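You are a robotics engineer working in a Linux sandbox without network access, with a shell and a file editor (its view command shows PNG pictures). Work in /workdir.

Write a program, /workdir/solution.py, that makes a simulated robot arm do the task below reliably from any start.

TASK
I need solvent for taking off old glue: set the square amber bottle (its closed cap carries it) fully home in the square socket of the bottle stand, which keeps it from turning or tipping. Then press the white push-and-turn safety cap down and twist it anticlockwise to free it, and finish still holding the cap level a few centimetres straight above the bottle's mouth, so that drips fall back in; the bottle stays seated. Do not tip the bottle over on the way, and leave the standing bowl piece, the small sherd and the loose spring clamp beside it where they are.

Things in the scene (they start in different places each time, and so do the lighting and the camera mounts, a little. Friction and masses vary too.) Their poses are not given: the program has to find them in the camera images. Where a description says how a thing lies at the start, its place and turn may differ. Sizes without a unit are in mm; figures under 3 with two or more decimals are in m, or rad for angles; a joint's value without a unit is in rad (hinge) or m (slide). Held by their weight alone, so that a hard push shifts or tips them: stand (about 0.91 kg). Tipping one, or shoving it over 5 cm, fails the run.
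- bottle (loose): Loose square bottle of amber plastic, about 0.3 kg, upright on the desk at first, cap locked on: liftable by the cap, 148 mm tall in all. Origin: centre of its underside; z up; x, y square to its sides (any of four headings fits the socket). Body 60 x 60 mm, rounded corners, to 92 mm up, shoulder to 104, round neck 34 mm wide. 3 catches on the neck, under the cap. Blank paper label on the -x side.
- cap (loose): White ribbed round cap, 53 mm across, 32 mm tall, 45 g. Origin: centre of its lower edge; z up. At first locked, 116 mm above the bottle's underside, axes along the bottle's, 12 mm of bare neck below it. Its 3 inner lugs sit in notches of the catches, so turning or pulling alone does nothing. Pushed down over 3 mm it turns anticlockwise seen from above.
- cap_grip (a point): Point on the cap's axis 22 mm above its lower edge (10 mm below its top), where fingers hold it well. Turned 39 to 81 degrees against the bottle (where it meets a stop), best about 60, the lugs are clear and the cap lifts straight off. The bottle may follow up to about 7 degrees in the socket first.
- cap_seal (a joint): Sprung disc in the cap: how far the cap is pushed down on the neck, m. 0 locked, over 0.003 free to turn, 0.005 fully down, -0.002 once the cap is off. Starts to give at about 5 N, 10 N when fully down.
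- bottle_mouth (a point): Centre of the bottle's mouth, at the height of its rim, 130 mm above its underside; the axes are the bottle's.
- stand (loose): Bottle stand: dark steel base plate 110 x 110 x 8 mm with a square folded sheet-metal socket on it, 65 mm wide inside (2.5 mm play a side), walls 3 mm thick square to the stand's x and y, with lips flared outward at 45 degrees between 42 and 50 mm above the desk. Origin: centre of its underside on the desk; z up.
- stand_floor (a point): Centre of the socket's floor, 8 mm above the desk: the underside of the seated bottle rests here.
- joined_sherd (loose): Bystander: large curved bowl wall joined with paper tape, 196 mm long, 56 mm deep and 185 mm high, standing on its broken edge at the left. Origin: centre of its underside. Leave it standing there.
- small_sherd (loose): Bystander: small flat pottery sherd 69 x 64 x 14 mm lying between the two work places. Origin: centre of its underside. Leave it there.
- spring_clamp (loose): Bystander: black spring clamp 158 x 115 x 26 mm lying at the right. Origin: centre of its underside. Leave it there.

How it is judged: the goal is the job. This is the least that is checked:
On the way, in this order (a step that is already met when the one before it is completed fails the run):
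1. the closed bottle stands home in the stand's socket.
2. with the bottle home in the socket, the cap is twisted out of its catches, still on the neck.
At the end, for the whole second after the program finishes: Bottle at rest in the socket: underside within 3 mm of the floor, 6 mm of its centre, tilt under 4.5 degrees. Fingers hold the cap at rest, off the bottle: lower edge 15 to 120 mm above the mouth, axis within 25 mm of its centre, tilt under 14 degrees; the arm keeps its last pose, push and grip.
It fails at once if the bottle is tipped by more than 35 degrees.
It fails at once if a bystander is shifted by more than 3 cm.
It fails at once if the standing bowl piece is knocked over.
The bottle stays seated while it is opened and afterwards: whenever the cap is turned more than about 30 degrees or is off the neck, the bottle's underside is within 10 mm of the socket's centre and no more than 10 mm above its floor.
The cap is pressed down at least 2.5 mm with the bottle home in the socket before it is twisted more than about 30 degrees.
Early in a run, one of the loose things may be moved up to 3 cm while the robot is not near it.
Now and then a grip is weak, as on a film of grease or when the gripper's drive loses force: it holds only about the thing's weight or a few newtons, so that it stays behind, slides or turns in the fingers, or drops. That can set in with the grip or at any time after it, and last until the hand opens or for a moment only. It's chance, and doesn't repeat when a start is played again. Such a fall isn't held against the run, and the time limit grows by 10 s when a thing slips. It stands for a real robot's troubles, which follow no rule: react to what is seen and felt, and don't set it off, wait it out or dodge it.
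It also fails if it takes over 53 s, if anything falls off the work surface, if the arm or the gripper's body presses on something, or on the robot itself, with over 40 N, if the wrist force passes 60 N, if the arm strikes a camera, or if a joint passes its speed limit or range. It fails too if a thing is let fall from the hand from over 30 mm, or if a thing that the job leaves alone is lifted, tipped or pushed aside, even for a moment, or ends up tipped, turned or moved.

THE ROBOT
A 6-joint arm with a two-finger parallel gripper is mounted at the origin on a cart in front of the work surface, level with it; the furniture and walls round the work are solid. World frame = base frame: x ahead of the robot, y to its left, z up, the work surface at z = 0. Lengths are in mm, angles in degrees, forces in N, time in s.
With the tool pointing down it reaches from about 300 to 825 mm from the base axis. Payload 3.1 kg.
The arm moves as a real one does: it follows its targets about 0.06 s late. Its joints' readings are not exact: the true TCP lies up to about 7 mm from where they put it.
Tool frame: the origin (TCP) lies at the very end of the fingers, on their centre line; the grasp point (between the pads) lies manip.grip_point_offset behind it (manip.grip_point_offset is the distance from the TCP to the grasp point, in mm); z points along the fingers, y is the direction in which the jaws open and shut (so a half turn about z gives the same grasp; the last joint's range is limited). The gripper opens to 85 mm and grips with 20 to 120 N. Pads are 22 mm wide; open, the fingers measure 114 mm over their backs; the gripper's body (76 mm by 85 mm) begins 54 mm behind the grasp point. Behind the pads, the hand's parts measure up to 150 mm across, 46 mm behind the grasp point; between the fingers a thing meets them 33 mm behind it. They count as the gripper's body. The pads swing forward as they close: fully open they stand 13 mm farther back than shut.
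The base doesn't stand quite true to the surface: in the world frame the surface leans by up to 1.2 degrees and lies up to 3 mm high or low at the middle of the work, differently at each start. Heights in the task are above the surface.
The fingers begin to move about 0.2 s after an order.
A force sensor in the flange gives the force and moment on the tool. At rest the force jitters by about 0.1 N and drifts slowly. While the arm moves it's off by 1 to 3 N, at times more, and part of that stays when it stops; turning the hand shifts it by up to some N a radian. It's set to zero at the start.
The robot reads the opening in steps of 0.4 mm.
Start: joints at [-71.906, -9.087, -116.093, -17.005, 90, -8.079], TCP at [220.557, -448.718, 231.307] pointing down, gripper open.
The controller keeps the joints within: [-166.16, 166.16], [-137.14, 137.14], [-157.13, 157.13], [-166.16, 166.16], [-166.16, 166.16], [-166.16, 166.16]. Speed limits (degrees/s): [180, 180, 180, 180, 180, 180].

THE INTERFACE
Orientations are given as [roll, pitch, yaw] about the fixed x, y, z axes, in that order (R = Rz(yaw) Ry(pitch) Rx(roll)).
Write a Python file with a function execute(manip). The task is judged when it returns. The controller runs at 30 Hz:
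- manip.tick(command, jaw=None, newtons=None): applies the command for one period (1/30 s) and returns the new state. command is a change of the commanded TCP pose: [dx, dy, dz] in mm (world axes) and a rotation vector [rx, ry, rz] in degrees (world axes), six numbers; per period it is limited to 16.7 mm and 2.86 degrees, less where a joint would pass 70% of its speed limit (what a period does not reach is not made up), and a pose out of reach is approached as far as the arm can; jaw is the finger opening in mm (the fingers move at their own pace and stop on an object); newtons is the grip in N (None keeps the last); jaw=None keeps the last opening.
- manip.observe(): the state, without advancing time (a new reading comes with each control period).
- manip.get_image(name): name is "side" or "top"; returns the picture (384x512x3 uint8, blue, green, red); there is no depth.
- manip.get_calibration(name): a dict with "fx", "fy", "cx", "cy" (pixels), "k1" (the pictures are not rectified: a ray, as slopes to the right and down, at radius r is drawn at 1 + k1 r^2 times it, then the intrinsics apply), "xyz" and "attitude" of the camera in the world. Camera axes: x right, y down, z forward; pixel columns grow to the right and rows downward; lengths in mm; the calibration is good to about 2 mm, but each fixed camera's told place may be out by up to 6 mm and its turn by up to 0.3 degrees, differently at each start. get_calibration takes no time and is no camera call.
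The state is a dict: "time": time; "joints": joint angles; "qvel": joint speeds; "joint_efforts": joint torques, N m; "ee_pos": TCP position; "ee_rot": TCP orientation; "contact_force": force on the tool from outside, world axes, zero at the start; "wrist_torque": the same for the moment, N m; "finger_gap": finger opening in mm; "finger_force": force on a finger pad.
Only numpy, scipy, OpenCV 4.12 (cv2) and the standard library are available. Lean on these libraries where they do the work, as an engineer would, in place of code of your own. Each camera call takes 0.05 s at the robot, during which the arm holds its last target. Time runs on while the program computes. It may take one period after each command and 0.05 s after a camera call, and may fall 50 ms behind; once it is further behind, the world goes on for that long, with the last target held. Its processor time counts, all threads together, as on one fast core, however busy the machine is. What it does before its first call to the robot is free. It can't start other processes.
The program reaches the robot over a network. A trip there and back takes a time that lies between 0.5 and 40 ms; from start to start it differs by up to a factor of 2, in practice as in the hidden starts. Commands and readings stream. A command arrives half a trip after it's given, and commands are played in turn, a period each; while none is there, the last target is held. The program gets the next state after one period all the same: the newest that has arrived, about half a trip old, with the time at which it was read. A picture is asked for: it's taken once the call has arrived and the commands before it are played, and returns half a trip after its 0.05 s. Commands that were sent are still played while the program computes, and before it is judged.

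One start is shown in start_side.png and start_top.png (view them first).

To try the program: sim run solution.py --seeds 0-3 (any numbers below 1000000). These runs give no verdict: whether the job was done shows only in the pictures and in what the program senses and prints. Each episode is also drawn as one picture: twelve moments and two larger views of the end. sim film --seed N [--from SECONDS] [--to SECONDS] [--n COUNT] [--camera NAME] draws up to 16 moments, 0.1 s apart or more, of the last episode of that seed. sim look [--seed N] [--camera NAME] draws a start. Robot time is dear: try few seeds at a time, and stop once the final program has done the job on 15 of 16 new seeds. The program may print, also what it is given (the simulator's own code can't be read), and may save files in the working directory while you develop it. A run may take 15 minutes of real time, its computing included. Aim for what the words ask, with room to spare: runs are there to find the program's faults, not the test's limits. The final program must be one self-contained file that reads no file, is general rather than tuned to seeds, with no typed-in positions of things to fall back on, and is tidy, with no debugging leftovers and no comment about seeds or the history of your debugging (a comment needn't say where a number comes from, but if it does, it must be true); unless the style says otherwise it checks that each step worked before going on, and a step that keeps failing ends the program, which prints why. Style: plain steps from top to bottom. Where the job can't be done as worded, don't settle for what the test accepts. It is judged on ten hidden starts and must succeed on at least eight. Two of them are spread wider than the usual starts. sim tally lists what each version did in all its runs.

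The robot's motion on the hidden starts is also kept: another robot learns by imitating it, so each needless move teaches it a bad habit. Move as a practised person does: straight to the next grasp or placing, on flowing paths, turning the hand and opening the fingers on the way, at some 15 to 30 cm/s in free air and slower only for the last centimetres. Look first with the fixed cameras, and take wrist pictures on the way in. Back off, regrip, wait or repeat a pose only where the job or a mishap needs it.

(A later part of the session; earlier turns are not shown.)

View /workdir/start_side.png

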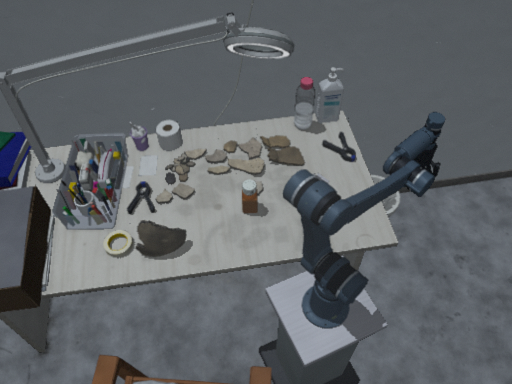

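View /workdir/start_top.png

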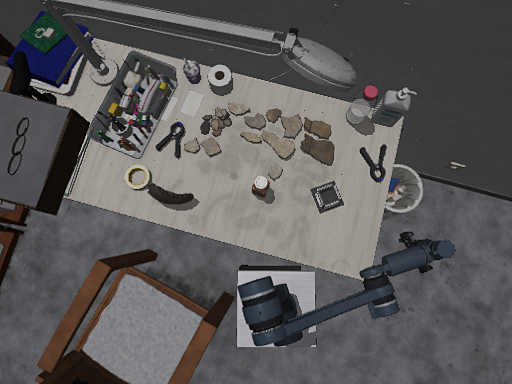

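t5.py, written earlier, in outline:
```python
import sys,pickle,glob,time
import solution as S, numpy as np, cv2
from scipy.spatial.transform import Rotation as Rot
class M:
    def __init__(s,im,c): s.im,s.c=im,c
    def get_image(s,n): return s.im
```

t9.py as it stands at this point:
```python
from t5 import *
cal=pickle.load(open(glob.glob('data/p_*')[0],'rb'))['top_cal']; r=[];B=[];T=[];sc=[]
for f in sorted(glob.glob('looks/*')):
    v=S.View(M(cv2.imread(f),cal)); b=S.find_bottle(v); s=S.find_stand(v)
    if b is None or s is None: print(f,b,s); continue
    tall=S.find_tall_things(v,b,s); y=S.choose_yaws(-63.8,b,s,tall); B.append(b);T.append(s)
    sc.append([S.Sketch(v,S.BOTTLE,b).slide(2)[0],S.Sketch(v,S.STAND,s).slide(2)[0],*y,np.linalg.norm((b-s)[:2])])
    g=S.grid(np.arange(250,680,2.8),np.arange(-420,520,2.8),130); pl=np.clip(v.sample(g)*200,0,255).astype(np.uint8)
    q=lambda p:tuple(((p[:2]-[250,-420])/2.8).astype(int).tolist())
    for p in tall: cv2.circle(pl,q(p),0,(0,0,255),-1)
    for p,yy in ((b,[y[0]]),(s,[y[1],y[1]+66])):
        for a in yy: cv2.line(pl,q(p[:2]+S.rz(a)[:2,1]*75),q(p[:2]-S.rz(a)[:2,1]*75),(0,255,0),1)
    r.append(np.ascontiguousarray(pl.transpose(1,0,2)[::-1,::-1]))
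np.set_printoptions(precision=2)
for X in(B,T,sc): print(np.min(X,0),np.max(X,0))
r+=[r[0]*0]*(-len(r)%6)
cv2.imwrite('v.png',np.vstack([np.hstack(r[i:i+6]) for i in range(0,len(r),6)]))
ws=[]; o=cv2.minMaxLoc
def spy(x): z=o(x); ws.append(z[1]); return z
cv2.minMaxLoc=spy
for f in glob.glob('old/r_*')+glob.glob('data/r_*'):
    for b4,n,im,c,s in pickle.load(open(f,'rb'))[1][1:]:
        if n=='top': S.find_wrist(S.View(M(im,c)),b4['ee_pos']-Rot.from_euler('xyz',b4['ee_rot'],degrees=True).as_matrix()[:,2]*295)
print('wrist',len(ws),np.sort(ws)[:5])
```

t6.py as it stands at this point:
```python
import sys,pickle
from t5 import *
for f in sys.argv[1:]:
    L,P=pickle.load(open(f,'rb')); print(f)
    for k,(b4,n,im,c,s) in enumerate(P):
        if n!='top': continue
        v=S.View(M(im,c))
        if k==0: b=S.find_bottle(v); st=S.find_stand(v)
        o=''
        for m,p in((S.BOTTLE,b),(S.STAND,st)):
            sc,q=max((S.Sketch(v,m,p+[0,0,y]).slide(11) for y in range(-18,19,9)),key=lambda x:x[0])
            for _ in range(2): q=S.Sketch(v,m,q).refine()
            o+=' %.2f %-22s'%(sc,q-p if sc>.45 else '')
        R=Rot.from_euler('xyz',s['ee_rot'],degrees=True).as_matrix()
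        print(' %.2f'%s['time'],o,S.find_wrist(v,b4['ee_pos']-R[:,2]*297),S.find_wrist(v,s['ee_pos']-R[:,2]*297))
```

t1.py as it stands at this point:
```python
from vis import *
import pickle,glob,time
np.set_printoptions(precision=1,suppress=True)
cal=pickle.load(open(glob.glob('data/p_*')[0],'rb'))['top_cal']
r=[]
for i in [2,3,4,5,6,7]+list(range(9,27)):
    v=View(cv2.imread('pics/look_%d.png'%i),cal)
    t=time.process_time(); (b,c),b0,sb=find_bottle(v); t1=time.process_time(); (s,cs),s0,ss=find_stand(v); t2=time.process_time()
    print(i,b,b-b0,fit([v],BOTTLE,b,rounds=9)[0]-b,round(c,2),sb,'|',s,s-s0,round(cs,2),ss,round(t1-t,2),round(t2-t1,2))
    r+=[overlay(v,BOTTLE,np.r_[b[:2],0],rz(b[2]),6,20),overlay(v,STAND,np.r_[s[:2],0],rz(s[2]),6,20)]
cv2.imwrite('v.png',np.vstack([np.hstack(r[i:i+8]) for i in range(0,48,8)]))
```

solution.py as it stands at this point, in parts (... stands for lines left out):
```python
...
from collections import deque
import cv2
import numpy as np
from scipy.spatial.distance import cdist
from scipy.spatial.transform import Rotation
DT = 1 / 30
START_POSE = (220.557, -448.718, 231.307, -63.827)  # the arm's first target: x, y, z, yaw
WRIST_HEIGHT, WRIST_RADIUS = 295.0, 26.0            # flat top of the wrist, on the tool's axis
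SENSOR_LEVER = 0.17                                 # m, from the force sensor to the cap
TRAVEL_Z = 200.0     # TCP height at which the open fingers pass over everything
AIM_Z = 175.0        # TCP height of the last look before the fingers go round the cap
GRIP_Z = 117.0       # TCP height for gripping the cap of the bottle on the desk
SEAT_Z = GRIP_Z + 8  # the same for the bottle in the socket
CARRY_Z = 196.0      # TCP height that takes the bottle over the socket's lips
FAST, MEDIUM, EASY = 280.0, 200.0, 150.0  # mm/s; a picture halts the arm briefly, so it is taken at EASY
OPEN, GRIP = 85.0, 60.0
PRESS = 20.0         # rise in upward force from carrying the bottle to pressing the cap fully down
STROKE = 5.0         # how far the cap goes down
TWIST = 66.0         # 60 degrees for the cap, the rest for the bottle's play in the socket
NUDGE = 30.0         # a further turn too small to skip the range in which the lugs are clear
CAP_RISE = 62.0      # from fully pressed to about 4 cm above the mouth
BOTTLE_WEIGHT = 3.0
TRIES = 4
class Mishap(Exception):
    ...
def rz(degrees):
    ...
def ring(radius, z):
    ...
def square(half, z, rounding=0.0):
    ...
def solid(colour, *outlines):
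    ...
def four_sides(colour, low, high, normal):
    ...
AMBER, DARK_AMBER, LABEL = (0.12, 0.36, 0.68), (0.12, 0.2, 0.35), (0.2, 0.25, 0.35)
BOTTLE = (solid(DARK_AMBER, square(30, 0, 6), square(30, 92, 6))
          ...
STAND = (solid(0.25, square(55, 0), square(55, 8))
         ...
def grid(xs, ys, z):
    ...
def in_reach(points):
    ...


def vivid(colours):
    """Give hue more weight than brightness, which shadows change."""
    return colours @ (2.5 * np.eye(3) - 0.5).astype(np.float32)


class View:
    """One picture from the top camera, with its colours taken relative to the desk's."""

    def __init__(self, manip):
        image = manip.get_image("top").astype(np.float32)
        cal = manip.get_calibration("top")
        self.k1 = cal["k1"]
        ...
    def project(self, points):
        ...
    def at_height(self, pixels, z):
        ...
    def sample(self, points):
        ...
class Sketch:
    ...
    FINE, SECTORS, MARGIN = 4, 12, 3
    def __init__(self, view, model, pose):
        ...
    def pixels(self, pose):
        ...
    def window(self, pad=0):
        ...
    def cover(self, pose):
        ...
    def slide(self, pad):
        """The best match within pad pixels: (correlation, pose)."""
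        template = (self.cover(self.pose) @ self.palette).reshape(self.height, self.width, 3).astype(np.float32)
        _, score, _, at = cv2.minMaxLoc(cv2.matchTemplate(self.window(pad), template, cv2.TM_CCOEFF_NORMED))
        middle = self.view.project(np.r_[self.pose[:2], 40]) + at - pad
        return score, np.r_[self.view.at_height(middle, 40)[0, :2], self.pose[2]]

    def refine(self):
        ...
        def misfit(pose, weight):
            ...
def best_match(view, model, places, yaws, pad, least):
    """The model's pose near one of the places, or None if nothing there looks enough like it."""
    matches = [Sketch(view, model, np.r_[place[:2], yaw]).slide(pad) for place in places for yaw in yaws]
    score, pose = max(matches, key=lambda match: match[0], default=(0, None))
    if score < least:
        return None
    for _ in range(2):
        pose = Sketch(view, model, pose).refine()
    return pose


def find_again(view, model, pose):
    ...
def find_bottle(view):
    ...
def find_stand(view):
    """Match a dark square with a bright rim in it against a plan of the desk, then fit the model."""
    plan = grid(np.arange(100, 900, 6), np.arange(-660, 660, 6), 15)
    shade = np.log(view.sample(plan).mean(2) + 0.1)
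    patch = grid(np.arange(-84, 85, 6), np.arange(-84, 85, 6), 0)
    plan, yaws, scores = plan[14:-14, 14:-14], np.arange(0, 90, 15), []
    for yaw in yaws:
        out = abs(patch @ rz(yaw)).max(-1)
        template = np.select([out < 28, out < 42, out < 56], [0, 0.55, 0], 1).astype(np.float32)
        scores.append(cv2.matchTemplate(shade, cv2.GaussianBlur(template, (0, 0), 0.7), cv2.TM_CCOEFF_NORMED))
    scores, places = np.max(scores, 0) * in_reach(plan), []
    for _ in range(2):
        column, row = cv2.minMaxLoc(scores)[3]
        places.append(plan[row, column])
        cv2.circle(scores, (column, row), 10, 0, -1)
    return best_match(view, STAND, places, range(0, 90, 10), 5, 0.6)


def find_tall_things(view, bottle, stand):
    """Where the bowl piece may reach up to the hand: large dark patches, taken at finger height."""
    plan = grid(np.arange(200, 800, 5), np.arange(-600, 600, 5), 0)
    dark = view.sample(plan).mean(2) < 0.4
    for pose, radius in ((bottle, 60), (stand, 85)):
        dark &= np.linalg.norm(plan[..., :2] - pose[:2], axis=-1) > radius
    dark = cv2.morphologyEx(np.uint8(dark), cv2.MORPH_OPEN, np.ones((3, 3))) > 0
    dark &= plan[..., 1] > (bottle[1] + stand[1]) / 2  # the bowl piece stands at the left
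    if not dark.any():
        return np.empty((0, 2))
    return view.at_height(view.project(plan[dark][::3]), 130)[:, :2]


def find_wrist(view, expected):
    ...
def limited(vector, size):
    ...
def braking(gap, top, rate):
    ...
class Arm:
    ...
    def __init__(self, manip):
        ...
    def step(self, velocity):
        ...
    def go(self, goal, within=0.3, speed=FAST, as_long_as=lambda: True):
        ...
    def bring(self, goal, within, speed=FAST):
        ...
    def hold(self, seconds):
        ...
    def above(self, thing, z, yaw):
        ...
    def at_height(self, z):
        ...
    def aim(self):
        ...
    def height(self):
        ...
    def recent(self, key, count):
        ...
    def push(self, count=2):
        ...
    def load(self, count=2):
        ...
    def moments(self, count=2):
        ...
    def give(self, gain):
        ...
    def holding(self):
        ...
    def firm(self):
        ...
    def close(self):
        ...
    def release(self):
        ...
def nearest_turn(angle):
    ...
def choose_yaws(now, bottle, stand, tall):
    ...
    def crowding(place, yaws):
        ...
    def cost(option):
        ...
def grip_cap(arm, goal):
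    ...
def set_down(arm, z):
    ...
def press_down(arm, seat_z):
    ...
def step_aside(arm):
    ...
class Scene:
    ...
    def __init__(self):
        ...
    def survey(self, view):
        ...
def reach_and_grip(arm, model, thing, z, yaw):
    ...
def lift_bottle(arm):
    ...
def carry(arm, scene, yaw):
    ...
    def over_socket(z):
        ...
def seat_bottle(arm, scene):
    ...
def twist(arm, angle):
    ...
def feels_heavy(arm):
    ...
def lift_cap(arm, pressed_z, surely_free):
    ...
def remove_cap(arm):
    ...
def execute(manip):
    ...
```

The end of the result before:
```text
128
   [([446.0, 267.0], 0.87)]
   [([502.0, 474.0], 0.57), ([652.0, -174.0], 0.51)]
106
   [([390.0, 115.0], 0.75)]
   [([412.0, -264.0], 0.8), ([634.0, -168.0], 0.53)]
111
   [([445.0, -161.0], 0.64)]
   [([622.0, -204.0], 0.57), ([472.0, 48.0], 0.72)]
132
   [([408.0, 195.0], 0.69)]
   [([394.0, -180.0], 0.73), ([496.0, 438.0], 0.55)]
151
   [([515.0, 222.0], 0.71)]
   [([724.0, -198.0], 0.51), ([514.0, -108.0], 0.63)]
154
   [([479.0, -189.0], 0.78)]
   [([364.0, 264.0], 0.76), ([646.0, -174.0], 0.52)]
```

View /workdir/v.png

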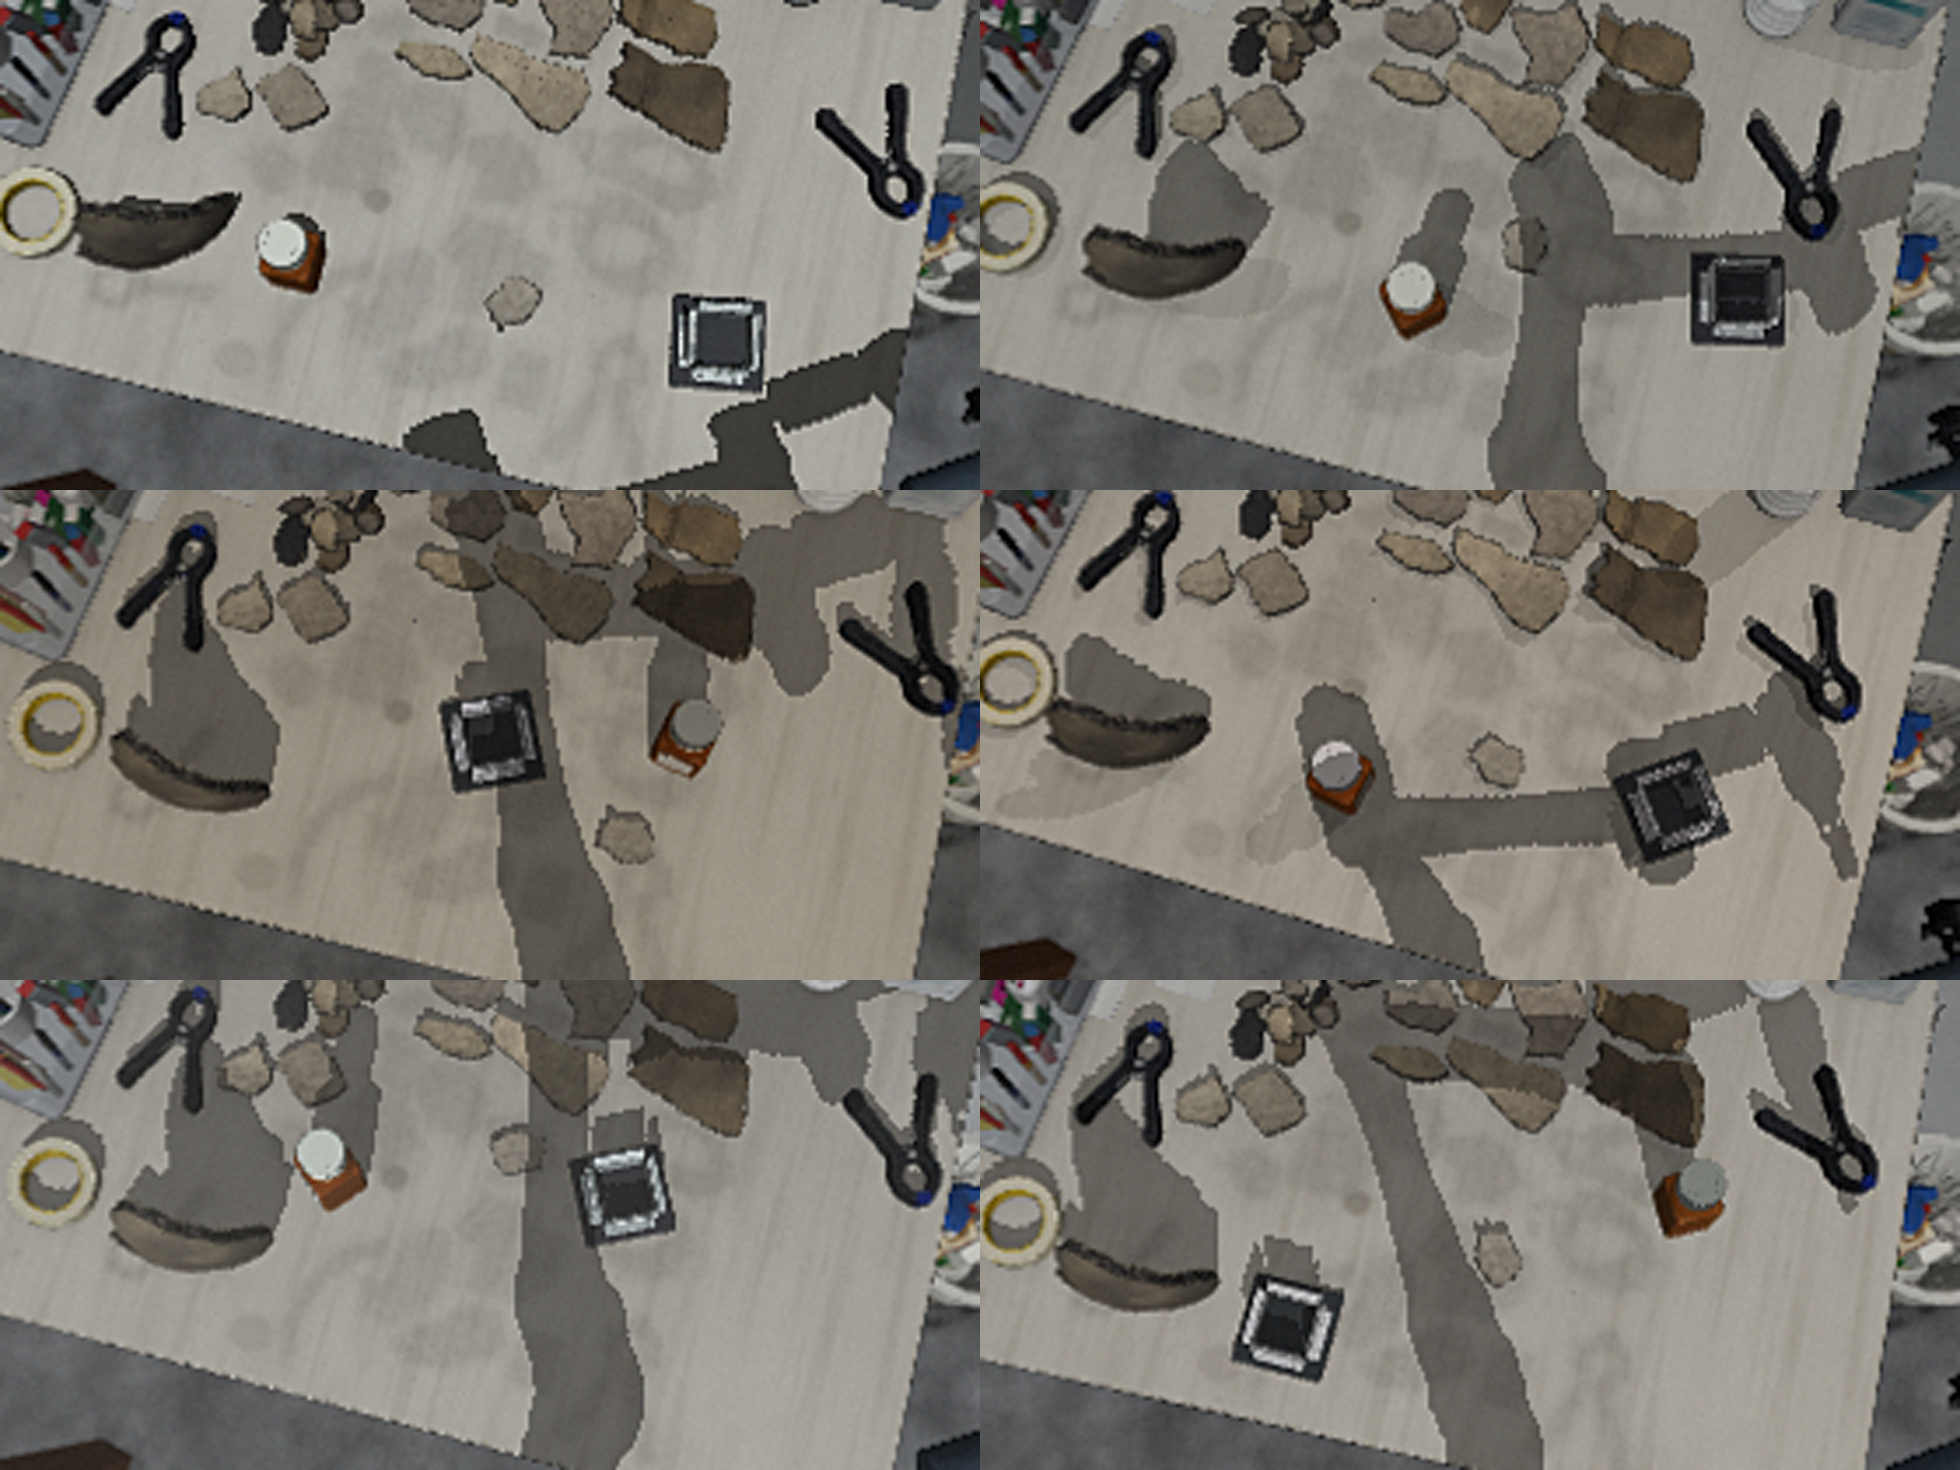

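```bash
cd /workdir; cat > t11.py <<'E'
from t5 import *
cal=pickle.load(open(glob.glob('data/p_*')[0],'rb'))['top_cal']
np.set_printoptions(precision=2)
files=sorted(glob.glob('looks/*'))+['pics/look_%d.png'%i for i in [2,3,4,5,6,7]+list(range(9,27))]
V=[S.View(M(cv2.imread(f),cal)) for f in files]
T=[S.find_stand(v) for v in V]; T[28]=S.best_match(V[28],S.STAND,[np.array([380,-240.])],range(0,90,10),10,.5); print(T[28])
B=[S.find_bottle(v) for v in V]
def cands(v,clip,rim):
    plan = S.grid(np.arange(100, 900, 6), np.arange(-660, 660, 6), 15)
    shade = np.minimum(v.sample(plan).mean(2),clip)
    patch = S.grid(np.arange(-72, 73, 6), np.arange(-72, 73, 6), 0)
    plan, scores = plan[12:-12, 12:-12], []
    for yaw in np.arange(0, 90, 15):
        out = abs(patch @ S.rz(yaw)).max(-1)
        t = np.select([out < 28, out < 43, out < 56], [0, rim, 0], 1).astype(np.float32)
        scores.append(cv2.matchTemplate(shade, cv2.GaussianBlur(t, (0, 0), 0.7), cv2.TM_CCOEFF_NORMED))
    return plan,np.max(scores, 0) * S.in_reach(plan)
for clip in (.5,.6,.8,1.0):
  for rim in (.55,.8,1):
    m=[]
    for v,t in zip(V,T):
        p,s=cands(v,clip,rim); near=np.linalg.norm(p[...,:2]-t[:2],axis=-1)<50; m.append(s[near].max()-s[~near].max())
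    print('plan',clip,rim,np.sort(m)[:5])
def score(v,model,pose,clip,pad):
    k=S.Sketch(v,model,pose); f=lambda x:x*np.minimum(1,clip/np.maximum(x.mean(-1,keepdims=True),1e-3))
    t=(k.cover(pose)@f(k.palette)).reshape(k.height,k.width,3).astype(np.float32)
    return cv2.matchTemplate(f(k.window(pad)).astype(np.float32),t,cv2.TM_CCOEFF_NORMED).max()
F=[]
for v,t in zip(V,T):
    p,s=cands(v,.8,.8); s[np.linalg.norm(p[...,:2]-t[:2],axis=-1)<70]=0; o=[]
    for _ in range(3):
        c,r=cv2.minMaxLoc(s)[3]; o.append(p[r,c]); cv2.circle(s,(c,r),10,0,-1)
    F.append(o)
for clip in (.5,.6,.7,.85,3):
    tr=np.array([score(v,S.STAND,t+[0,0,3],clip,2) for v,t in zip(V,T)]); fa=np.array([max(score(v,S.STAND,np.r_[p[:2],y],clip,5) for p in o for y in range(0,90,15)) for v,o in zip(V,F)])
    print(clip,'stand true',np.sort(tr)[:4],'false',np.sort(fa)[-3:],'margin',np.sort(tr-fa)[:3],'bottle',np.sort([score(v,S.BOTTLE,b+[0,0,3],clip,2) for v,b in zip(V,B)])[:4])
E
python3 t11.py
```

```text
[ 358.62 -214.46   -5.07]
plan 0.5 0.55 [-0.13 -0.11 -0.11 -0.11 -0.1 ]
plan 0.5 0.8 [-0.11 -0.1  -0.09 -0.08 -0.07]
plan 0.5 1 [-0.09 -0.09 -0.06 -0.05 -0.04]
plan 0.6 0.55 [-0.05 -0.02 -0.02 -0.01 -0.  ]
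plan 0.6 0.8 [-0.03 -0.03 -0.01 -0.    0.02]
plan 0.6 1 [-0.04 -0.01 -0.01  0.    0.01]
plan 0.8 0.55 [0.01 0.02 0.03 0.04 0.05]
plan 0.8 0.8 [0.05 0.07 0.07 0.07 0.09]
plan 0.8 1 [0.05 0.09 0.09 0.09 0.1 ]
plan 1.0 0.55 [-0.    0.01  0.05  0.05  0.07]
plan 1.0 0.8 [0.06 0.08 0.09 0.09 0.09]
plan 1.0 1 [0.09 0.1  0.11 0.11 0.11]
0.5 stand true [0.47 0.49 0.49 0.51] false [0.48 0.48 0.54] margin [0.03 0.05 0.08] bottle [0.66 0.71 0.71 0.72]
0.6 stand true [0.61 0.62 0.67 0.68] false [0.51 0.52 0.56] margin [0.15 0.16 0.18] bottle [0.65 0.68 0.72 0.72]
0.7 stand true [0.66 0.68 0.7  0.72] false [0.53 0.55 0.56] margin [0.18 0.19 0.21] bottle [0.64 0.67 0.72 0.72]
0.85 stand true [0.7  0.72 0.72 0.76] false [0.57 0.58 0.59] margin [0.18 0.19 0.2 ] bottle [0.61 0.66 0.69 0.72]
3 stand true [0.61 0.69 0.72 0.73] false [0.61 0.61 0.62] margin [0.13 0.15 0.15] bottle [0.62 0.64 0.66 0.69]
```

```bash
cd /workdir; python3 - <<'E'
s=open('solution.py').read()
def rep(a,b):
    global s
    assert s.count(a)==1,a
    s=s.replace(a,b)
rep('''class View:''','''def capped(colours):
    """Cap the brightness, so that lit and shadowed desk look much alike."""
    return np.float32(colours * 0.75 / np.maximum(colours.mean(-1, keepdims=True), 0.75))


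class View:''')
rep('''        template = (self.cover(self.pose) @ self.palette).reshape(self.height, self.width, 3).astype(np.float32)
        _, score, _, at = cv2.minMaxLoc(cv2.matchTemplate(self.window(pad), template, cv2.TM_CCOEFF_NORMED))
''','''        template = np.float32(self.cover(self.pose) @ capped(self.palette)).reshape(self.height, self.width, 3)
        scores = cv2.matchTemplate(capped(self.window(pad)), template, cv2.TM_CCOEFF_NORMED)
        _, score, _, at = cv2.minMaxLoc(scores)
''')
rep('''    shade = np.log(view.sample(plan).mean(2) + 0.1)
    patch = grid(np.arange(-84, 85, 6), np.arange(-84, 85, 6), 0)
    plan, yaws, scores = plan[14:-14, 14:-14], np.arange(0, 90, 15), []
    for yaw in yaws:''','''    shade = np.minimum(view.sample(plan).mean(2), 1)
    patch = grid(np.arange(-72, 73, 6), np.arange(-72, 73, 6), 0)
    plan, scores = plan[12:-12, 12:-12], []
    for yaw in range(0, 90, 15):''')
rep("np.select([out < 28, out < 42, out < 56], [0, 0.55, 0], 1).astype(np.float32)","np.float32(((out > 28) & (out < 43)) | (out > 56))")
rep('''    for _ in range(2):
        column''','''    for _ in range(3):
        column''')
rep("range(0, 90, 10), 5, 0.6)","range(0, 90, 13), 4, 0.6)")
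rep("cv2.MORPH_OPEN, np.ones((3, 3))","cv2.MORPH_OPEN, np.ones((2, 2))")
rep("mean(2) < 0.4\n","mean(2) < 0.42\n")
open('solution.py','w').write(s)
E
python3 t9.py; python3 t6.py old/r_1[4-9]* data/r_* | awk '/pkl/{next} {print}' | python3 -c "
import sys,re
for l in sys.stdin:
    m=re.match(r' *([\d.]+) +([\d.-]+) (\[.*?\])? +([\d.-]+) (\[.*?\])?',l)
    if m and (.45<float(m[2])<.75 or .45<float(m[4])<.78): print(l[:75].rstrip())
"
```

View /workdir/v.png

```text
[ 330.87 -347.91   -3.68] [587.87 303.    83.57]
[ 266.82 -319.8    -5.05] [560.05 356.37  80.18]
[   0.64    0.68  -93.8  -107.52  193.22] [  0.92   0.92  26.2   54.08 622.73]
wrist 137 [0.75 0.79 0.81 0.81 0.81]
 12.43  0.15                        0.60 [-12.8   9.2   0.2]    [-2.5  2.5]
 18.05  0.15                        0.47 [-12.1   8.4   1.4]    [-5.5  2. ]
 2.17  0.89 [-0.1  0.1 -0. ]       0.57 [21.2 -7.9  0. ]       [-1. -5.] [
 6.98  0.86 [-0.8  2.2  3.8]       0.47 [-26.   11.9   0.4]    [-5.5 -2. ]
 2.17  0.85 [-0.   0.   0.1]       0.62 [18.3  7.8 -0.1]       [5.  0.5] [
 0.05  0.74 [ 0.  -0.1 -0. ]       0.91 [-0.  0. -0.]          [-3.5  4. ]
 1.18  0.73 [-0.  -0.1 -0.1]       0.91 [-0.  0.  0.]          [-4.  2.] [-
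 3.17  0.10                        0.72 [21.3 -5.4 -0.1]       [-2.5  4. ]
 4.22  0.15                        0.77 [21.3 -5.4 -0.2]       [-3.5  4. ]
 5.18  0.21                        0.58 [21.1 -5.7 -0.3]       [-4.5  3.5]
 6.62  0.14                        0.58 [ -6.9 -17.5  -0.7]    [-6.5 -8. ]
 7.61  0.15                        0.46 [ -8.4 -16.7  -0.5]    [-6.5 -6.5]
 11.39  0.14                        0.72 [ -7.4 -17.2  -0.5]    [-6.5 -6. ]
 12.30  0.13                        0.72 [ -7.4 -17.2  -0.5]    [-6.5 -6. ]
 13.15  0.14                        0.50 [ -7.9 -16.9  -0.6]    [-6.5 -6.5]
 21.29  0.15                        0.46 [ -8.  -17.4  -0. ]    [-6. -7.] [
```

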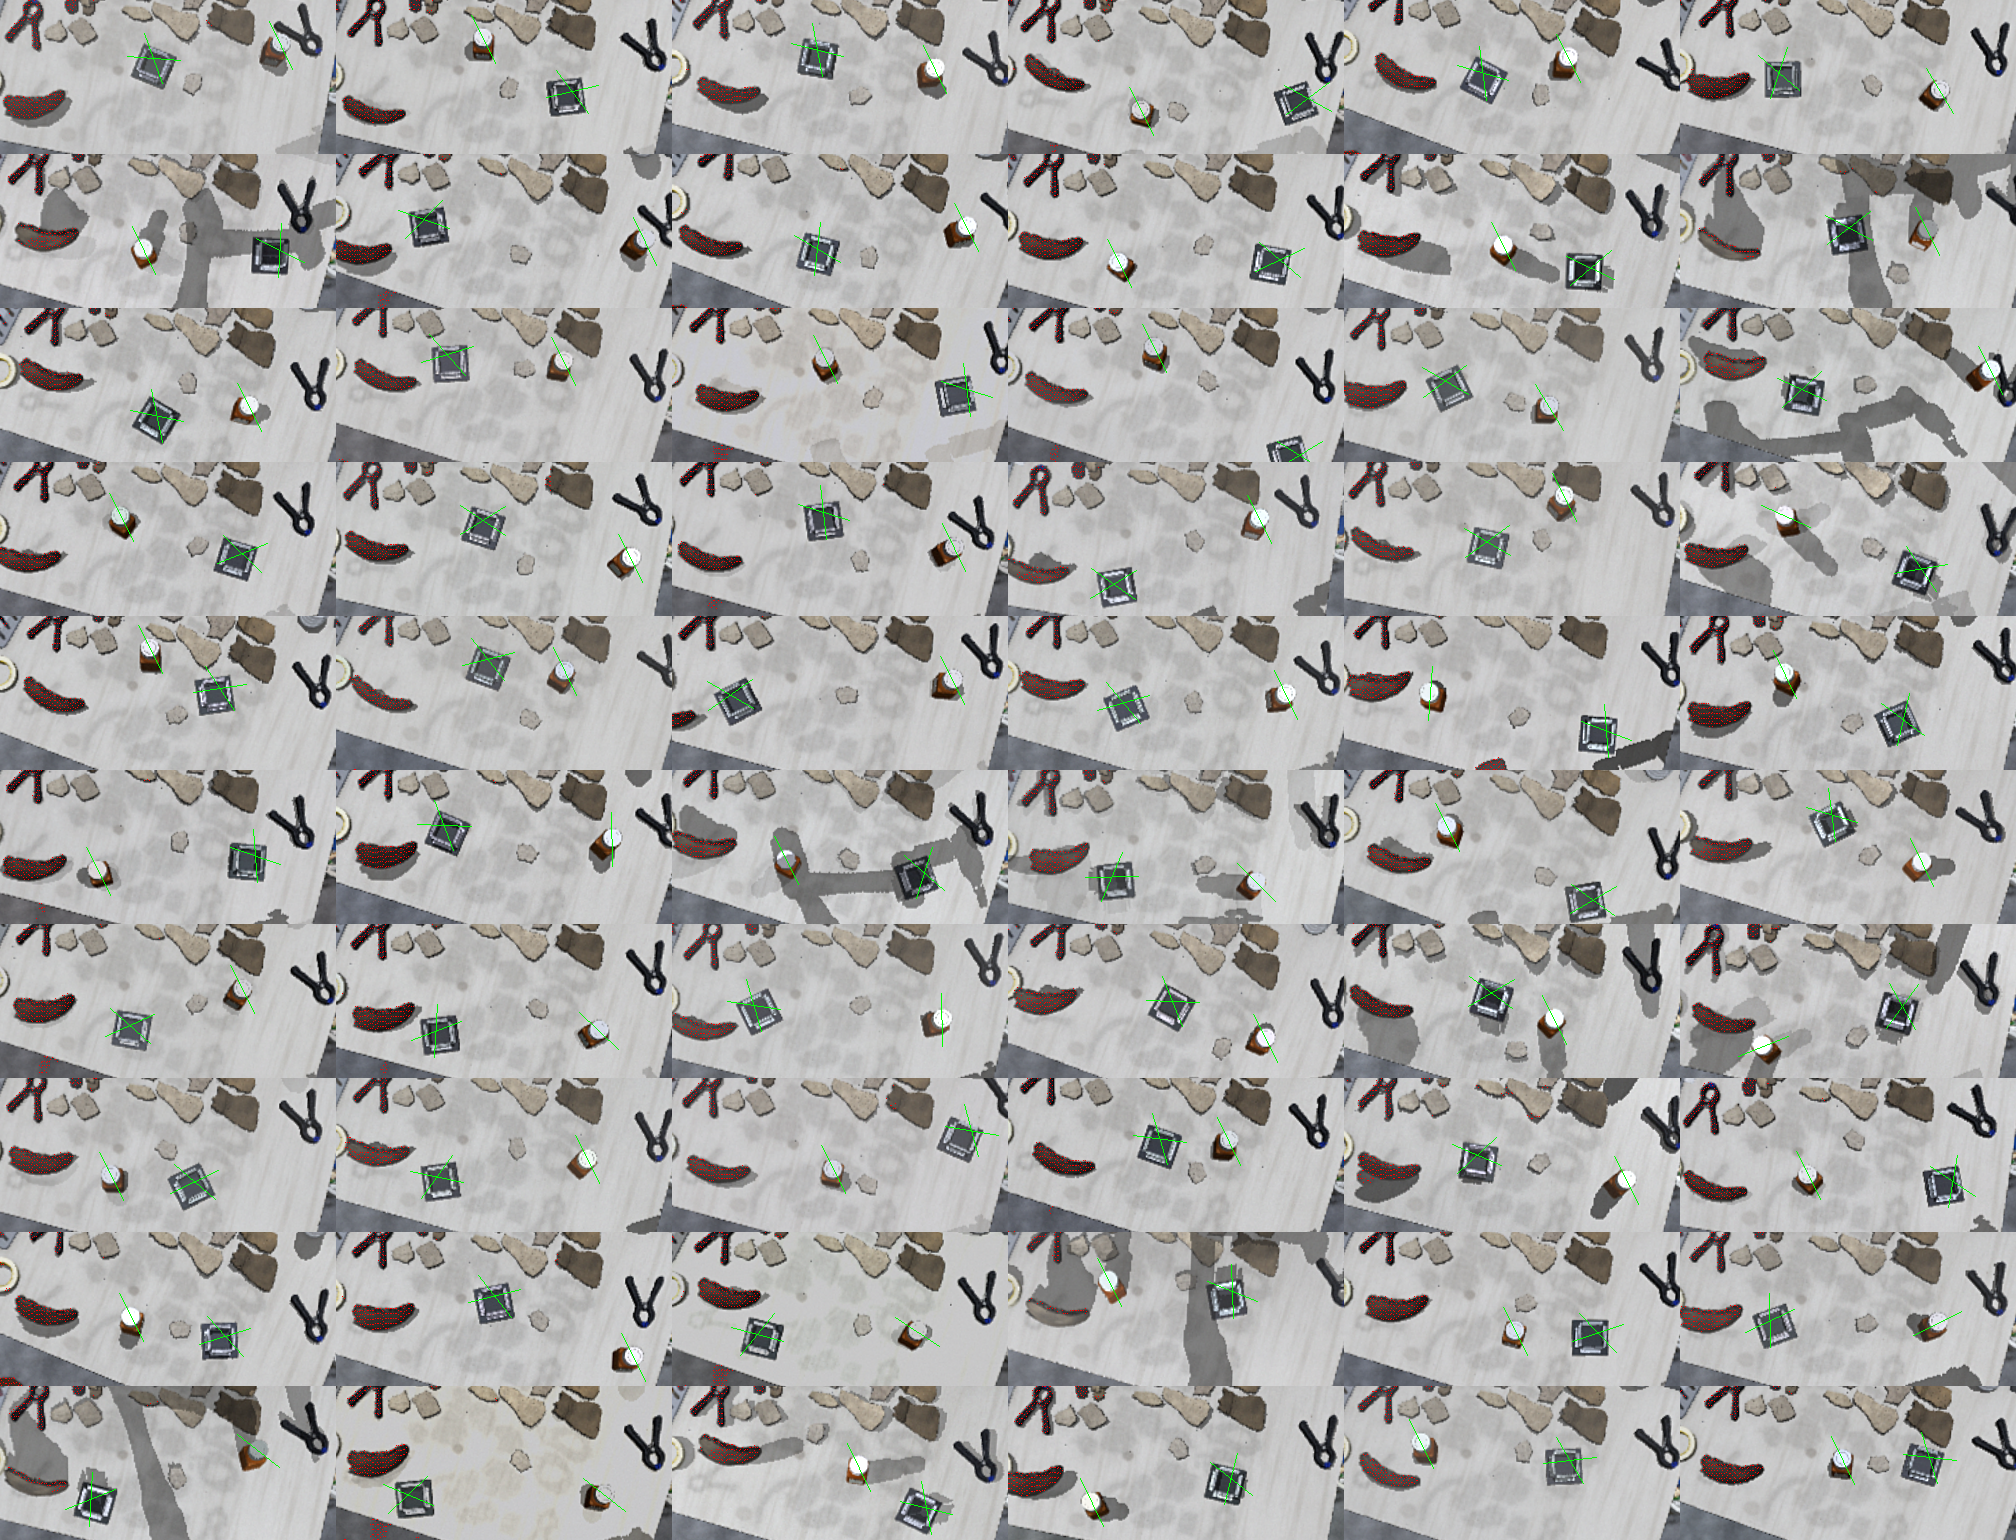

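```bash
cd /workdir; sed -i 's/11, 0.57)/11, 0.5)/' solution.py; sed -n '1,40p;200,620p' solution.py; awk 'length>120' solution.py
```

```text
"""Seat the amber bottle in its stand, twist its safety cap free and hold the cap above the mouth.

Things are located by fitting simple solid models to the top camera's picture. The same camera
sees the round top of the wrist, which ties what it sees to the arm's own coordinates. Seating,
pressing and twisting go by feel. Units: mm, degrees, N, s.
"""
from collections import deque

import cv2
import numpy as np
from scipy.spatial.distance import cdist
from scipy.spatial.transform import Rotation

DT = 1 / 30
START_POSE = (220.557, -448.718, 231.307, -63.827)  # the arm's first target: x, y, z, yaw
WRIST_HEIGHT, WRIST_RADIUS = 295.0, 26.0            # flat top of the wrist, on the tool's axis
SENSOR_LEVER = 0.17                                 # m, from the force sensor to the cap

TRAVEL_Z = 200.0     # TCP height at which the open fingers pass over everything
AIM_Z = 175.0        # TCP height of the last look before the fingers go round the cap
GRIP_Z = 117.0       # TCP height for gripping the cap of the bottle on the desk
SEAT_Z = GRIP_Z + 8  # the same for the bottle in the socket
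CARRY_Z = 196.0      # TCP height that takes the bottle over the socket's lips
FAST, MEDIUM, EASY = 280.0, 200.0, 150.0  # mm/s; a picture halts the arm briefly, so it is taken at EASY
OPEN, GRIP = 85.0, 60.0
PRESS = 20.0         # rise in upward force from carrying the bottle to pressing the cap fully down
STROKE = 5.0         # how far the cap goes down
TWIST = 66.0         # 60 degrees for the cap, the rest for the bottle's play in the socket
NUDGE = 30.0         # a further turn too small to skip the range in which the lugs are clear
CAP_RISE = 62.0      # from fully pressed to about 4 cm above the mouth
BOTTLE_WEIGHT = 3.0
TRIES = 4


class Mishap(Exception):
    """A step did not work."""


# ---------------------------------------------------------------- models of the things

            slopes = [((misfit(pose + d, weight) - misfit(pose - d, weight)) * root).ravel() / 2 for d in steps]
            move = np.linalg.lstsq(np.transpose(slopes), -(error * root).ravel(), rcond=None)[0]
            pose = pose + np.clip(1.5 * move, -2, 2) @ steps
        return pose


def best_match(view, model, places, yaws, pad, least):
    """The model's pose near one of the places, or None if nothing there looks enough like it."""
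    matches = [Sketch(view, model, np.r_[place[:2], yaw]).slide(pad) for place in places for yaw in yaws]
    score, pose = max(matches, key=lambda match: match[0], default=(0, None))
    if score < least:
        return None
    for _ in range(2):
        pose = Sketch(view, model, pose).refine()
    return pose


def find_again(view, model, pose):
    """A thing may have been moved a little; where it is hidden, the earlier pose stands."""
    found = best_match(view, model, [pose], pose[2] + np.arange(-18, 19, 9), 11, 0.5)
    return pose if found is None else found


def find_bottle(view):
    blue, green, red = cv2.split(cv2.GaussianBlur(view.image, (0, 0), 1.0))
    amber = (red - green > 0.2 * red + 0.02) & (green > blue - 0.03) & (red - blue > 0.3 * red)
    _, _, stats, centres = cv2.connectedComponentsWithStats(cv2.dilate(np.uint8(amber), np.ones((3, 3))))
    places = view.at_height(centres, 90)[1:]
    areas = stats[1:, cv2.CC_STAT_AREA] * in_reach(places)
    largest = [places[k] for k in np.argsort(-areas)[:3] if areas[k] > 15]
    return best_match(view, BOTTLE, largest, range(0, 90, 9), 10, 0.5)


def find_stand(view):
    """Match a dark square with a bright rim in it against a plan of the desk, then fit the model."""
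    plan = grid(np.arange(100, 900, 6), np.arange(-660, 660, 6), 15)
    shade = np.minimum(view.sample(plan).mean(2), 1)
    patch = grid(np.arange(-72, 73, 6), np.arange(-72, 73, 6), 0)
    plan, scores = plan[12:-12, 12:-12], []
    for yaw in range(0, 90, 15):
        out = abs(patch @ rz(yaw)).max(-1)
        template = np.float32(((out > 28) & (out < 43)) | (out > 56))
        scores.append(cv2.matchTemplate(shade, cv2.GaussianBlur(template, (0, 0), 0.7), cv2.TM_CCOEFF_NORMED))
    scores, places = np.max(scores, 0) * in_reach(plan), []
    for _ in range(3):
        column, row = cv2.minMaxLoc(scores)[3]
        places.append(plan[row, column])
        cv2.circle(scores, (column, row), 10, 0, -1)
    return best_match(view, STAND, places, range(0, 90, 13), 4, 0.6)


def find_tall_things(view, bottle, stand):
    """Where the bowl piece may reach up to the hand: large dark patches, taken at finger height."""
    plan = grid(np.arange(200, 800, 5), np.arange(-600, 600, 5), 0)
    dark = view.sample(plan).mean(2) < 0.42
    for pose, radius in ((bottle, 60), (stand, 85)):
        dark &= np.linalg.norm(plan[..., :2] - pose[:2], axis=-1) > radius
    dark = cv2.morphologyEx(np.uint8(dark), cv2.MORPH_OPEN, np.ones((2, 2))) > 0
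    dark &= plan[..., 1] > (bottle[1] + stand[1]) / 2  # the bowl piece stands at the left
    if not dark.any():
        return np.empty((0, 2))
    return view.at_height(view.project(plan[dark][::3]), 130)[:, :2]


def find_wrist(view, expected):
    """How far from the expected point the evenly coloured top of the wrist is seen, or None."""
    span = np.arange(-56, 56.1, 0.5)
    patch = view.sample(grid(expected[0] + span, expected[1] + span, expected[2]))
    colour = np.median(patch[96:129, 96:129], axis=(0, 1))
    alike = np.exp(-((patch - colour) ** 2).sum(2) / (0.22 * np.linalg.norm(colour)) ** 2).astype(np.float32)
    radius = np.hypot(*np.meshgrid(span[48:-48], span[48:-48]))
    disc = np.float32(radius < WRIST_RADIUS - 1)
    _, score, _, at = cv2.minMaxLoc(cv2.matchTemplate(alike, disc, cv2.TM_CCOEFF_NORMED))
    return (np.array(at) - 48) * 0.5 if score > 0.6 else None


# ---------------------------------------------------------------- moving and feeling

def limited(vector, size):
    return vector * min(1, size / max(np.linalg.norm(vector), 1e-9))


def braking(gap, top, rate):
    """Velocity along gap from which a steady deceleration stops at its end."""
    return limited(gap / DT, min(top, np.sqrt(2 * rate * np.linalg.norm(gap) + (rate * DT) ** 2) - rate * DT))


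class Arm:
    """Drives the downward-pointing hand smoothly. A pose is (x, y, z, yaw)."""

    def __init__(self, manip):
        self.manip = manip
        self.pose, self.velocity, self.jaw = np.array(START_POSE), np.zeros(4), OPEN
        self.states = deque([manip.observe()], maxlen=30)
        self.offset = np.zeros(2)  # where the camera sees the hand, less where the arm reckons it
        self.hanging = 0.0         # upward force with the bottle hanging from the hand
        self.idle = np.zeros(3)    # moments with nothing touching

    def step(self, velocity):
        change = velocity - self.velocity
        self.velocity += np.r_[limited(change[:2], 800 * DT), limited(change[2:3], 800 * DT),
                               limited(change[3:], 300 * DT)]
        dx, dy, dz, turn = move = self.velocity * DT
        self.pose = self.pose + move
        self.states.append(self.manip.tick([dx, dy, dz, 0, 0, turn], self.jaw, GRIP))

    def go(self, goal, within=0.3, speed=FAST, as_long_as=lambda: True):
        """Head for the goal until within the given distance. False if the condition ends the move."""
        while np.linalg.norm(gap := goal - self.pose) > within:
            if not as_long_as():
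                return False
            linear = np.r_[braking(gap[:2], speed, 550), braking(gap[2:3], speed, 550)]
            self.step(np.r_[limited(linear, speed), braking(gap[3:], 60, 200)])
        return True

    def bring(self, goal, within, speed=FAST):
        """The same with the bottle in the hand."""
        if not self.go(goal, within, speed, self.holding):
            raise Mishap("the bottle slipped out of the fingers")

    def hold(self, seconds):
        for _ in range(round(seconds / DT)):
            self.step(np.zeros(4))

    def above(self, thing, z, yaw):
        """The pose that puts the hand over a thing the camera has seen."""
        return np.r_[thing[:2] - self.offset, z, yaw]

    def at_height(self, z):
        return np.r_[self.pose[:2], z, self.pose[3]]

    def aim(self):
        """Look at the wrist to bring the camera's and the arm's coordinates together."""
        state = self.states[-1]
        axis = Rotation.from_euler("xyz", state["ee_rot"], degrees=True).apply([0, 0, 1])
        offset = find_wrist(View(self.manip), state["ee_pos"] - WRIST_HEIGHT * axis)
        if offset is not None:
            self.offset = offset

    def height(self):
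        """The TCP's height as read; under load it is some mm off its target."""
        return self.states[-1]["ee_pos"][2]

    def recent(self, key, count):
        return np.array([state[key] for state in list(self.states)[-count:]])

    def push(self, count=2):
        """Upward force on the hand."""
        return self.recent("contact_force", count)[:, 2].mean()

    def load(self, count=2):
        """Upward force on the hand, counted from carrying the bottle."""
        return self.push(count) - self.hanging

    def moments(self, count=2):
        return self.recent("wrist_torque", count).mean(0)

    def give(self, gain):
        """Level velocity that yields to a sideways load. The moments drift less than the forces."""
        mx, my, _ = self.moments() - self.idle
        force = np.array([-my, mx]) / SENSOR_LEVER
        return limited(gain * (force - limited(force, 0.7)), 20)

    def holding(self):
        return 47 < self.states[-1]["finger_gap"] < 56

    def firm(self):
        """Holding, with no more than a moment's dip in the grip."""
        return self.holding() and self.recent("finger_force", 4).max() > GRIP / 3

    def close(self):
        self.jaw = 0.0
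        for _ in range(45):
            self.step(np.zeros(4))
            gaps = self.recent("finger_gap", 3)
            if gaps[-1] < 70 and np.ptp(gaps) < 0.5:
                break

    def release(self):
        self.jaw = OPEN
        for _ in range(45):
            self.step(np.zeros(4))
            if self.states[-1]["finger_gap"] > OPEN - 8 and not self.velocity.any():
                break


# ---------------------------------------------------------------- seating the bottle

def nearest_turn(angle):
    """The smallest turn that is the same to a square."""
    return (angle + 45) % 90 - 45


def choose_yaws(now, bottle, stand, tall):
    """Hand headings for picking and placing: little turning, fingers clear of the bowl piece."""
    def crowding(place, yaws):
        if abs(np.degrees(np.arctan2(place[1], place[0])) - np.array(yaws)).max() > 135:
            return np.inf  # too near the end of the last joint's range
        hand = [place[:2] + rz(yaw)[:2, 1] * out for yaw in yaws for out in (-55, 55)]
        return max(0, 60 - cdist(hand, tall).min(initial=np.inf))

    def cost(option):
        pick, place = option
        squeeze = picks[pick] + crowding(stand, place + np.linspace(0, TWIST, 4))
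        return 0.6 * abs(pick - now) + abs(place - pick) + 6 * squeeze

    turn = nearest_turn(stand[2] - bottle[2])
    picks = {yaw: crowding(bottle, [yaw]) for yaw in now + np.arange(-90, 91, 5)}
    return min([(yaw, yaw + turn + quarter) for yaw in picks for quarter in (-90, 0, 90)], key=cost)


def grip_cap(arm, goal):
    """Take the open fingers round the cap and shut them."""
    free = arm.push(6)
    if not arm.go(goal, within=8, speed=120, as_long_as=lambda: arm.push() - free < 8):
        raise Mishap("the hand came down on something")
    arm.jaw = 0.0  # the fingers start late enough for the hand to arrive first
    arm.go(goal, speed=120)
    arm.close()
    if not arm.holding():
        raise Mishap("the fingers missed the cap")


def set_down(arm, z):
    """Lower what the fingers still hold until it stands, at about this TCP height, and let go."""
    arm.go(arm.at_height(z - 5), speed=50, as_long_as=lambda: arm.holding() and arm.load() < 9)
    arm.release()


def press_down(arm, seat_z):
    """Lower the hand, yielding sideways, until the bottle stands and its cap is pressed fully down.

    False if the fingers slide on the cap or lose it instead.
    """
    touched = None
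    while (load := arm.load()) < PRESS - 1:
        z = arm.pose[2]
        touched = (touched or z) if load > 5 else None
        sliding = z < seat_z - 30 or (touched and touched - z > 16) or (z < seat_z + 8 and not arm.firm())
        if sliding or not arm.holding():
            return False
        arm.step(np.r_[arm.give(4), -np.interp(load, [3, 6, PRESS], [55, 20, 10]), 0])
    return True


def step_aside(arm):
    """Let go, and swing the arm to the right, out of the camera's way."""
    arm.release()
    up = arm.at_height(TRAVEL_Z + 25)
    arm.go(up, within=20)
    arm.go(np.r_[rz(-np.degrees(260 / np.hypot(*up[:2]))) @ up[:3], up[3]])


class Scene:
    """What is known of the things on the desk."""

    def __init__(self):
        self.bottle = self.stand = self.tall = None

    def survey(self, view):
        self.bottle = find_bottle(view)
        self.stand = find_stand(view) if self.stand is None else find_again(view, STAND, self.stand)
        if self.bottle is None:
            raise Mishap("no upright bottle is in sight")
        if self.stand is None:
            raise Mishap("the stand is not in sight")
        if self.tall is None:
            self.tall = find_tall_things(view, self.bottle, self.stand)


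def reach_and_grip(arm, model, thing, z, yaw):
    """Reach over the thing, looking again on the way in, and grip the cap. Returns the thing's pose."""
    arm.go(arm.above(thing, TRAVEL_Z, yaw), within=170)
    arm.go(arm.above(thing, TRAVEL_Z, yaw), within=130, speed=EASY)
    thing = find_again(View(arm.manip), model, thing)
    arm.go(arm.above(thing, TRAVEL_Z, yaw), within=30, speed=MEDIUM)
    arm.go(arm.above(thing, AIM_Z, yaw), within=3, speed=EASY)
    arm.aim()
    arm.hanging, arm.idle = arm.push(12) - BOTTLE_WEIGHT, arm.moments(6)
    grip_cap(arm, arm.above(thing, z, yaw))
    return thing


def lift_bottle(arm):
    """Start straight up, far enough to know that the grip holds."""
    grip = arm.pose
    for attempt in range(TRIES):
        if attempt:
            print("Gripping again: the grip gave way while lifting the bottle")
            grip_cap(arm, grip)
        if arm.go(arm.at_height(CARRY_Z), within=CARRY_Z - GRIP_Z - 44, speed=MEDIUM, as_long_as=arm.firm):
            return
        set_down(arm, GRIP_Z)
    raise Mishap("the grip keeps giving way")


def carry(arm, scene, yaw):
    """Bring the bottle over the socket, squared up to it, looking again on the way in."""
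    def over_socket(z):
        return arm.above(scene.stand, z, yaw + nearest_turn(scene.stand[2] + hand_to_bottle - yaw))

    hand_to_bottle = arm.pose[3] - scene.bottle[2]
    arm.bring(over_socket(CARRY_Z), within=195)
    arm.bring(over_socket(CARRY_Z), within=155, speed=EASY)
    scene.stand = find_again(View(arm.manip), STAND, scene.stand)
    arm.bring(over_socket(CARRY_Z), within=15, speed=MEDIUM)
    arm.bring(over_socket(CARRY_Z - 5), within=2, speed=EASY)
    arm.hanging = arm.push(20)
    arm.aim()
    arm.bring(over_socket(CARRY_Z - 16), within=3, speed=60)
    arm.idle = arm.moments(6)


def seat_bottle(arm, scene):
    """Carry the bottle by its cap into the socket, and end with the cap pressed down."""
    scene.survey(View(arm.manip))
    pick_yaw, place_yaw = choose_yaws(arm.pose[3], scene.bottle, scene.stand, scene.tall)
    fell_in = np.linalg.norm(scene.bottle[:2] - scene.stand[:2]) < 20
    if fell_in:
        reach_and_grip(arm, STAND, scene.stand, SEAT_Z, place_yaw)
    else:
        scene.bottle = reach_and_grip(arm, BOTTLE, scene.bottle, GRIP_Z, pick_yaw)
        scene.stand = find_again(View(arm.manip), STAND, scene.stand)
        lift_bottle(arm)
        carry(arm, scene, place_yaw)

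    if not press_down(arm, SEAT_Z):
        print("Gripping again: the fingers slid on the cap")
        arm.release()
        grip_cap(arm, arm.at_height(SEAT_Z))
        if not press_down(arm, SEAT_Z):
            raise Mishap("the fingers keep sliding on the cap")

    # A bottle caught on the lips stops over 30 mm too high; the desk's lean accounts for less than half that.
    if arm.height() + STROKE > SEAT_Z + 20:
        if not fell_in:  # stand it where it was, for a fresh look and a fresh grip
            arm.bring(arm.at_height(CARRY_Z + 15), within=10)
            arm.bring(arm.above(scene.bottle, CARRY_Z, pick_yaw), within=10)
            arm.bring(arm.above(scene.bottle, GRIP_Z + 35, pick_yaw), within=5)
            set_down(arm, GRIP_Z)
        raise Mishap("the bottle does not go home in the socket")


# ---------------------------------------------------------------- taking the cap off

def twist(arm, angle):
    """Turn the pressed cap anticlockwise for as long as it stays pressed and yields. Returns the angle left."""
    goal, level, idle = arm.pose[3] + angle, arm.pose[2], arm.moments(6)[2]
    while (left := goal - arm.pose[3]) > 0.2:
        load = arm.load(3)
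        if not arm.firm() or load < 10 or level - arm.pose[2] > 4 or idle - arm.moments()[2] > 0.4:
            break
        rise = np.clip(1.5 * (load - np.clip(load, PRESS - 2, PRESS + 5)), -8, 8)
        arm.step(np.r_[arm.give(2), rise, braking(np.array([left]), 55, 200)])
    return left


def feels_heavy(arm):
    """True if the bottle seems to hang from the cap. A doubtful reading is repeated at rest."""
    if arm.load(3) > BOTTLE_WEIGHT / 2:
        return False
    arm.go(arm.at_height(arm.height()), speed=50)
    arm.hold(0.3)
    return arm.load(6) < BOTTLE_WEIGHT / 3


def lift_cap(arm, pressed_z, surely_free):
    """Raise the cap off the neck, slowly at first so that a locked one barely lifts the bottle.

    Returns "off", "heavy" or "slipped".
    """
    while arm.firm() and arm.height() < pressed_z + STROKE + 2:
        arm.step(np.r_[arm.give(1.5), 25, 0])
    if not arm.firm():
        return "slipped"
    if not surely_free and feels_heavy(arm):
        return "heavy"
    if not arm.go(arm.at_height(pressed_z + CAP_RISE), speed=120, as_long_as=arm.firm):
        return "slipped"
    arm.hold(0.2)
    if not surely_free and feels_heavy(arm):
        return "heavy"
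    return "off" if arm.firm() else "slipped"


def remove_cap(arm):
    """Twist the pressed cap free and hold it above the mouth."""
    seat_z, last_yaw = arm.height() + STROKE + 1, arm.pose[3] + TWIST
    left, outcome, trouble, surely_free = TWIST, None, None, False
    for attempt in range(TRIES):
        if attempt:
            print("Gripping again:", trouble)
            raised = arm.push(6)
            set_down(arm, seat_z)
            if outcome == "heavy":  # the sensor drifts, so weigh it against the open hand
                surely_free = arm.push(4) - raised < 0.6 * BOTTLE_WEIGHT
                left, outcome = 0 if surely_free else NUDGE, None
            grip_cap(arm, np.r_[arm.pose[:2], seat_z, last_yaw - left])
            if left and not press_down(arm, seat_z):
                trouble = "the fingers slid while pressing the cap"
                continue

        if left and (left := twist(arm, left)) > 6:
            left = min(left + 3, TWIST)
            trouble = "the cap slipped or stuck while it was twisted"
            continue
        left = 0

        pressed = arm.load() > PRESS / 2
        outcome = lift_cap(arm, arm.height() - (0 if pressed else STROKE), surely_free)
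        if outcome == "off":
            return
        trouble = "the cap seems to be still locked" if outcome == "heavy" else "the grip on the cap gave way"
    raise Mishap(trouble)


def execute(manip):
    arm, scene = Arm(manip), Scene()
    try:
        for attempt in range(1, TRIES + 1):
            try:
```

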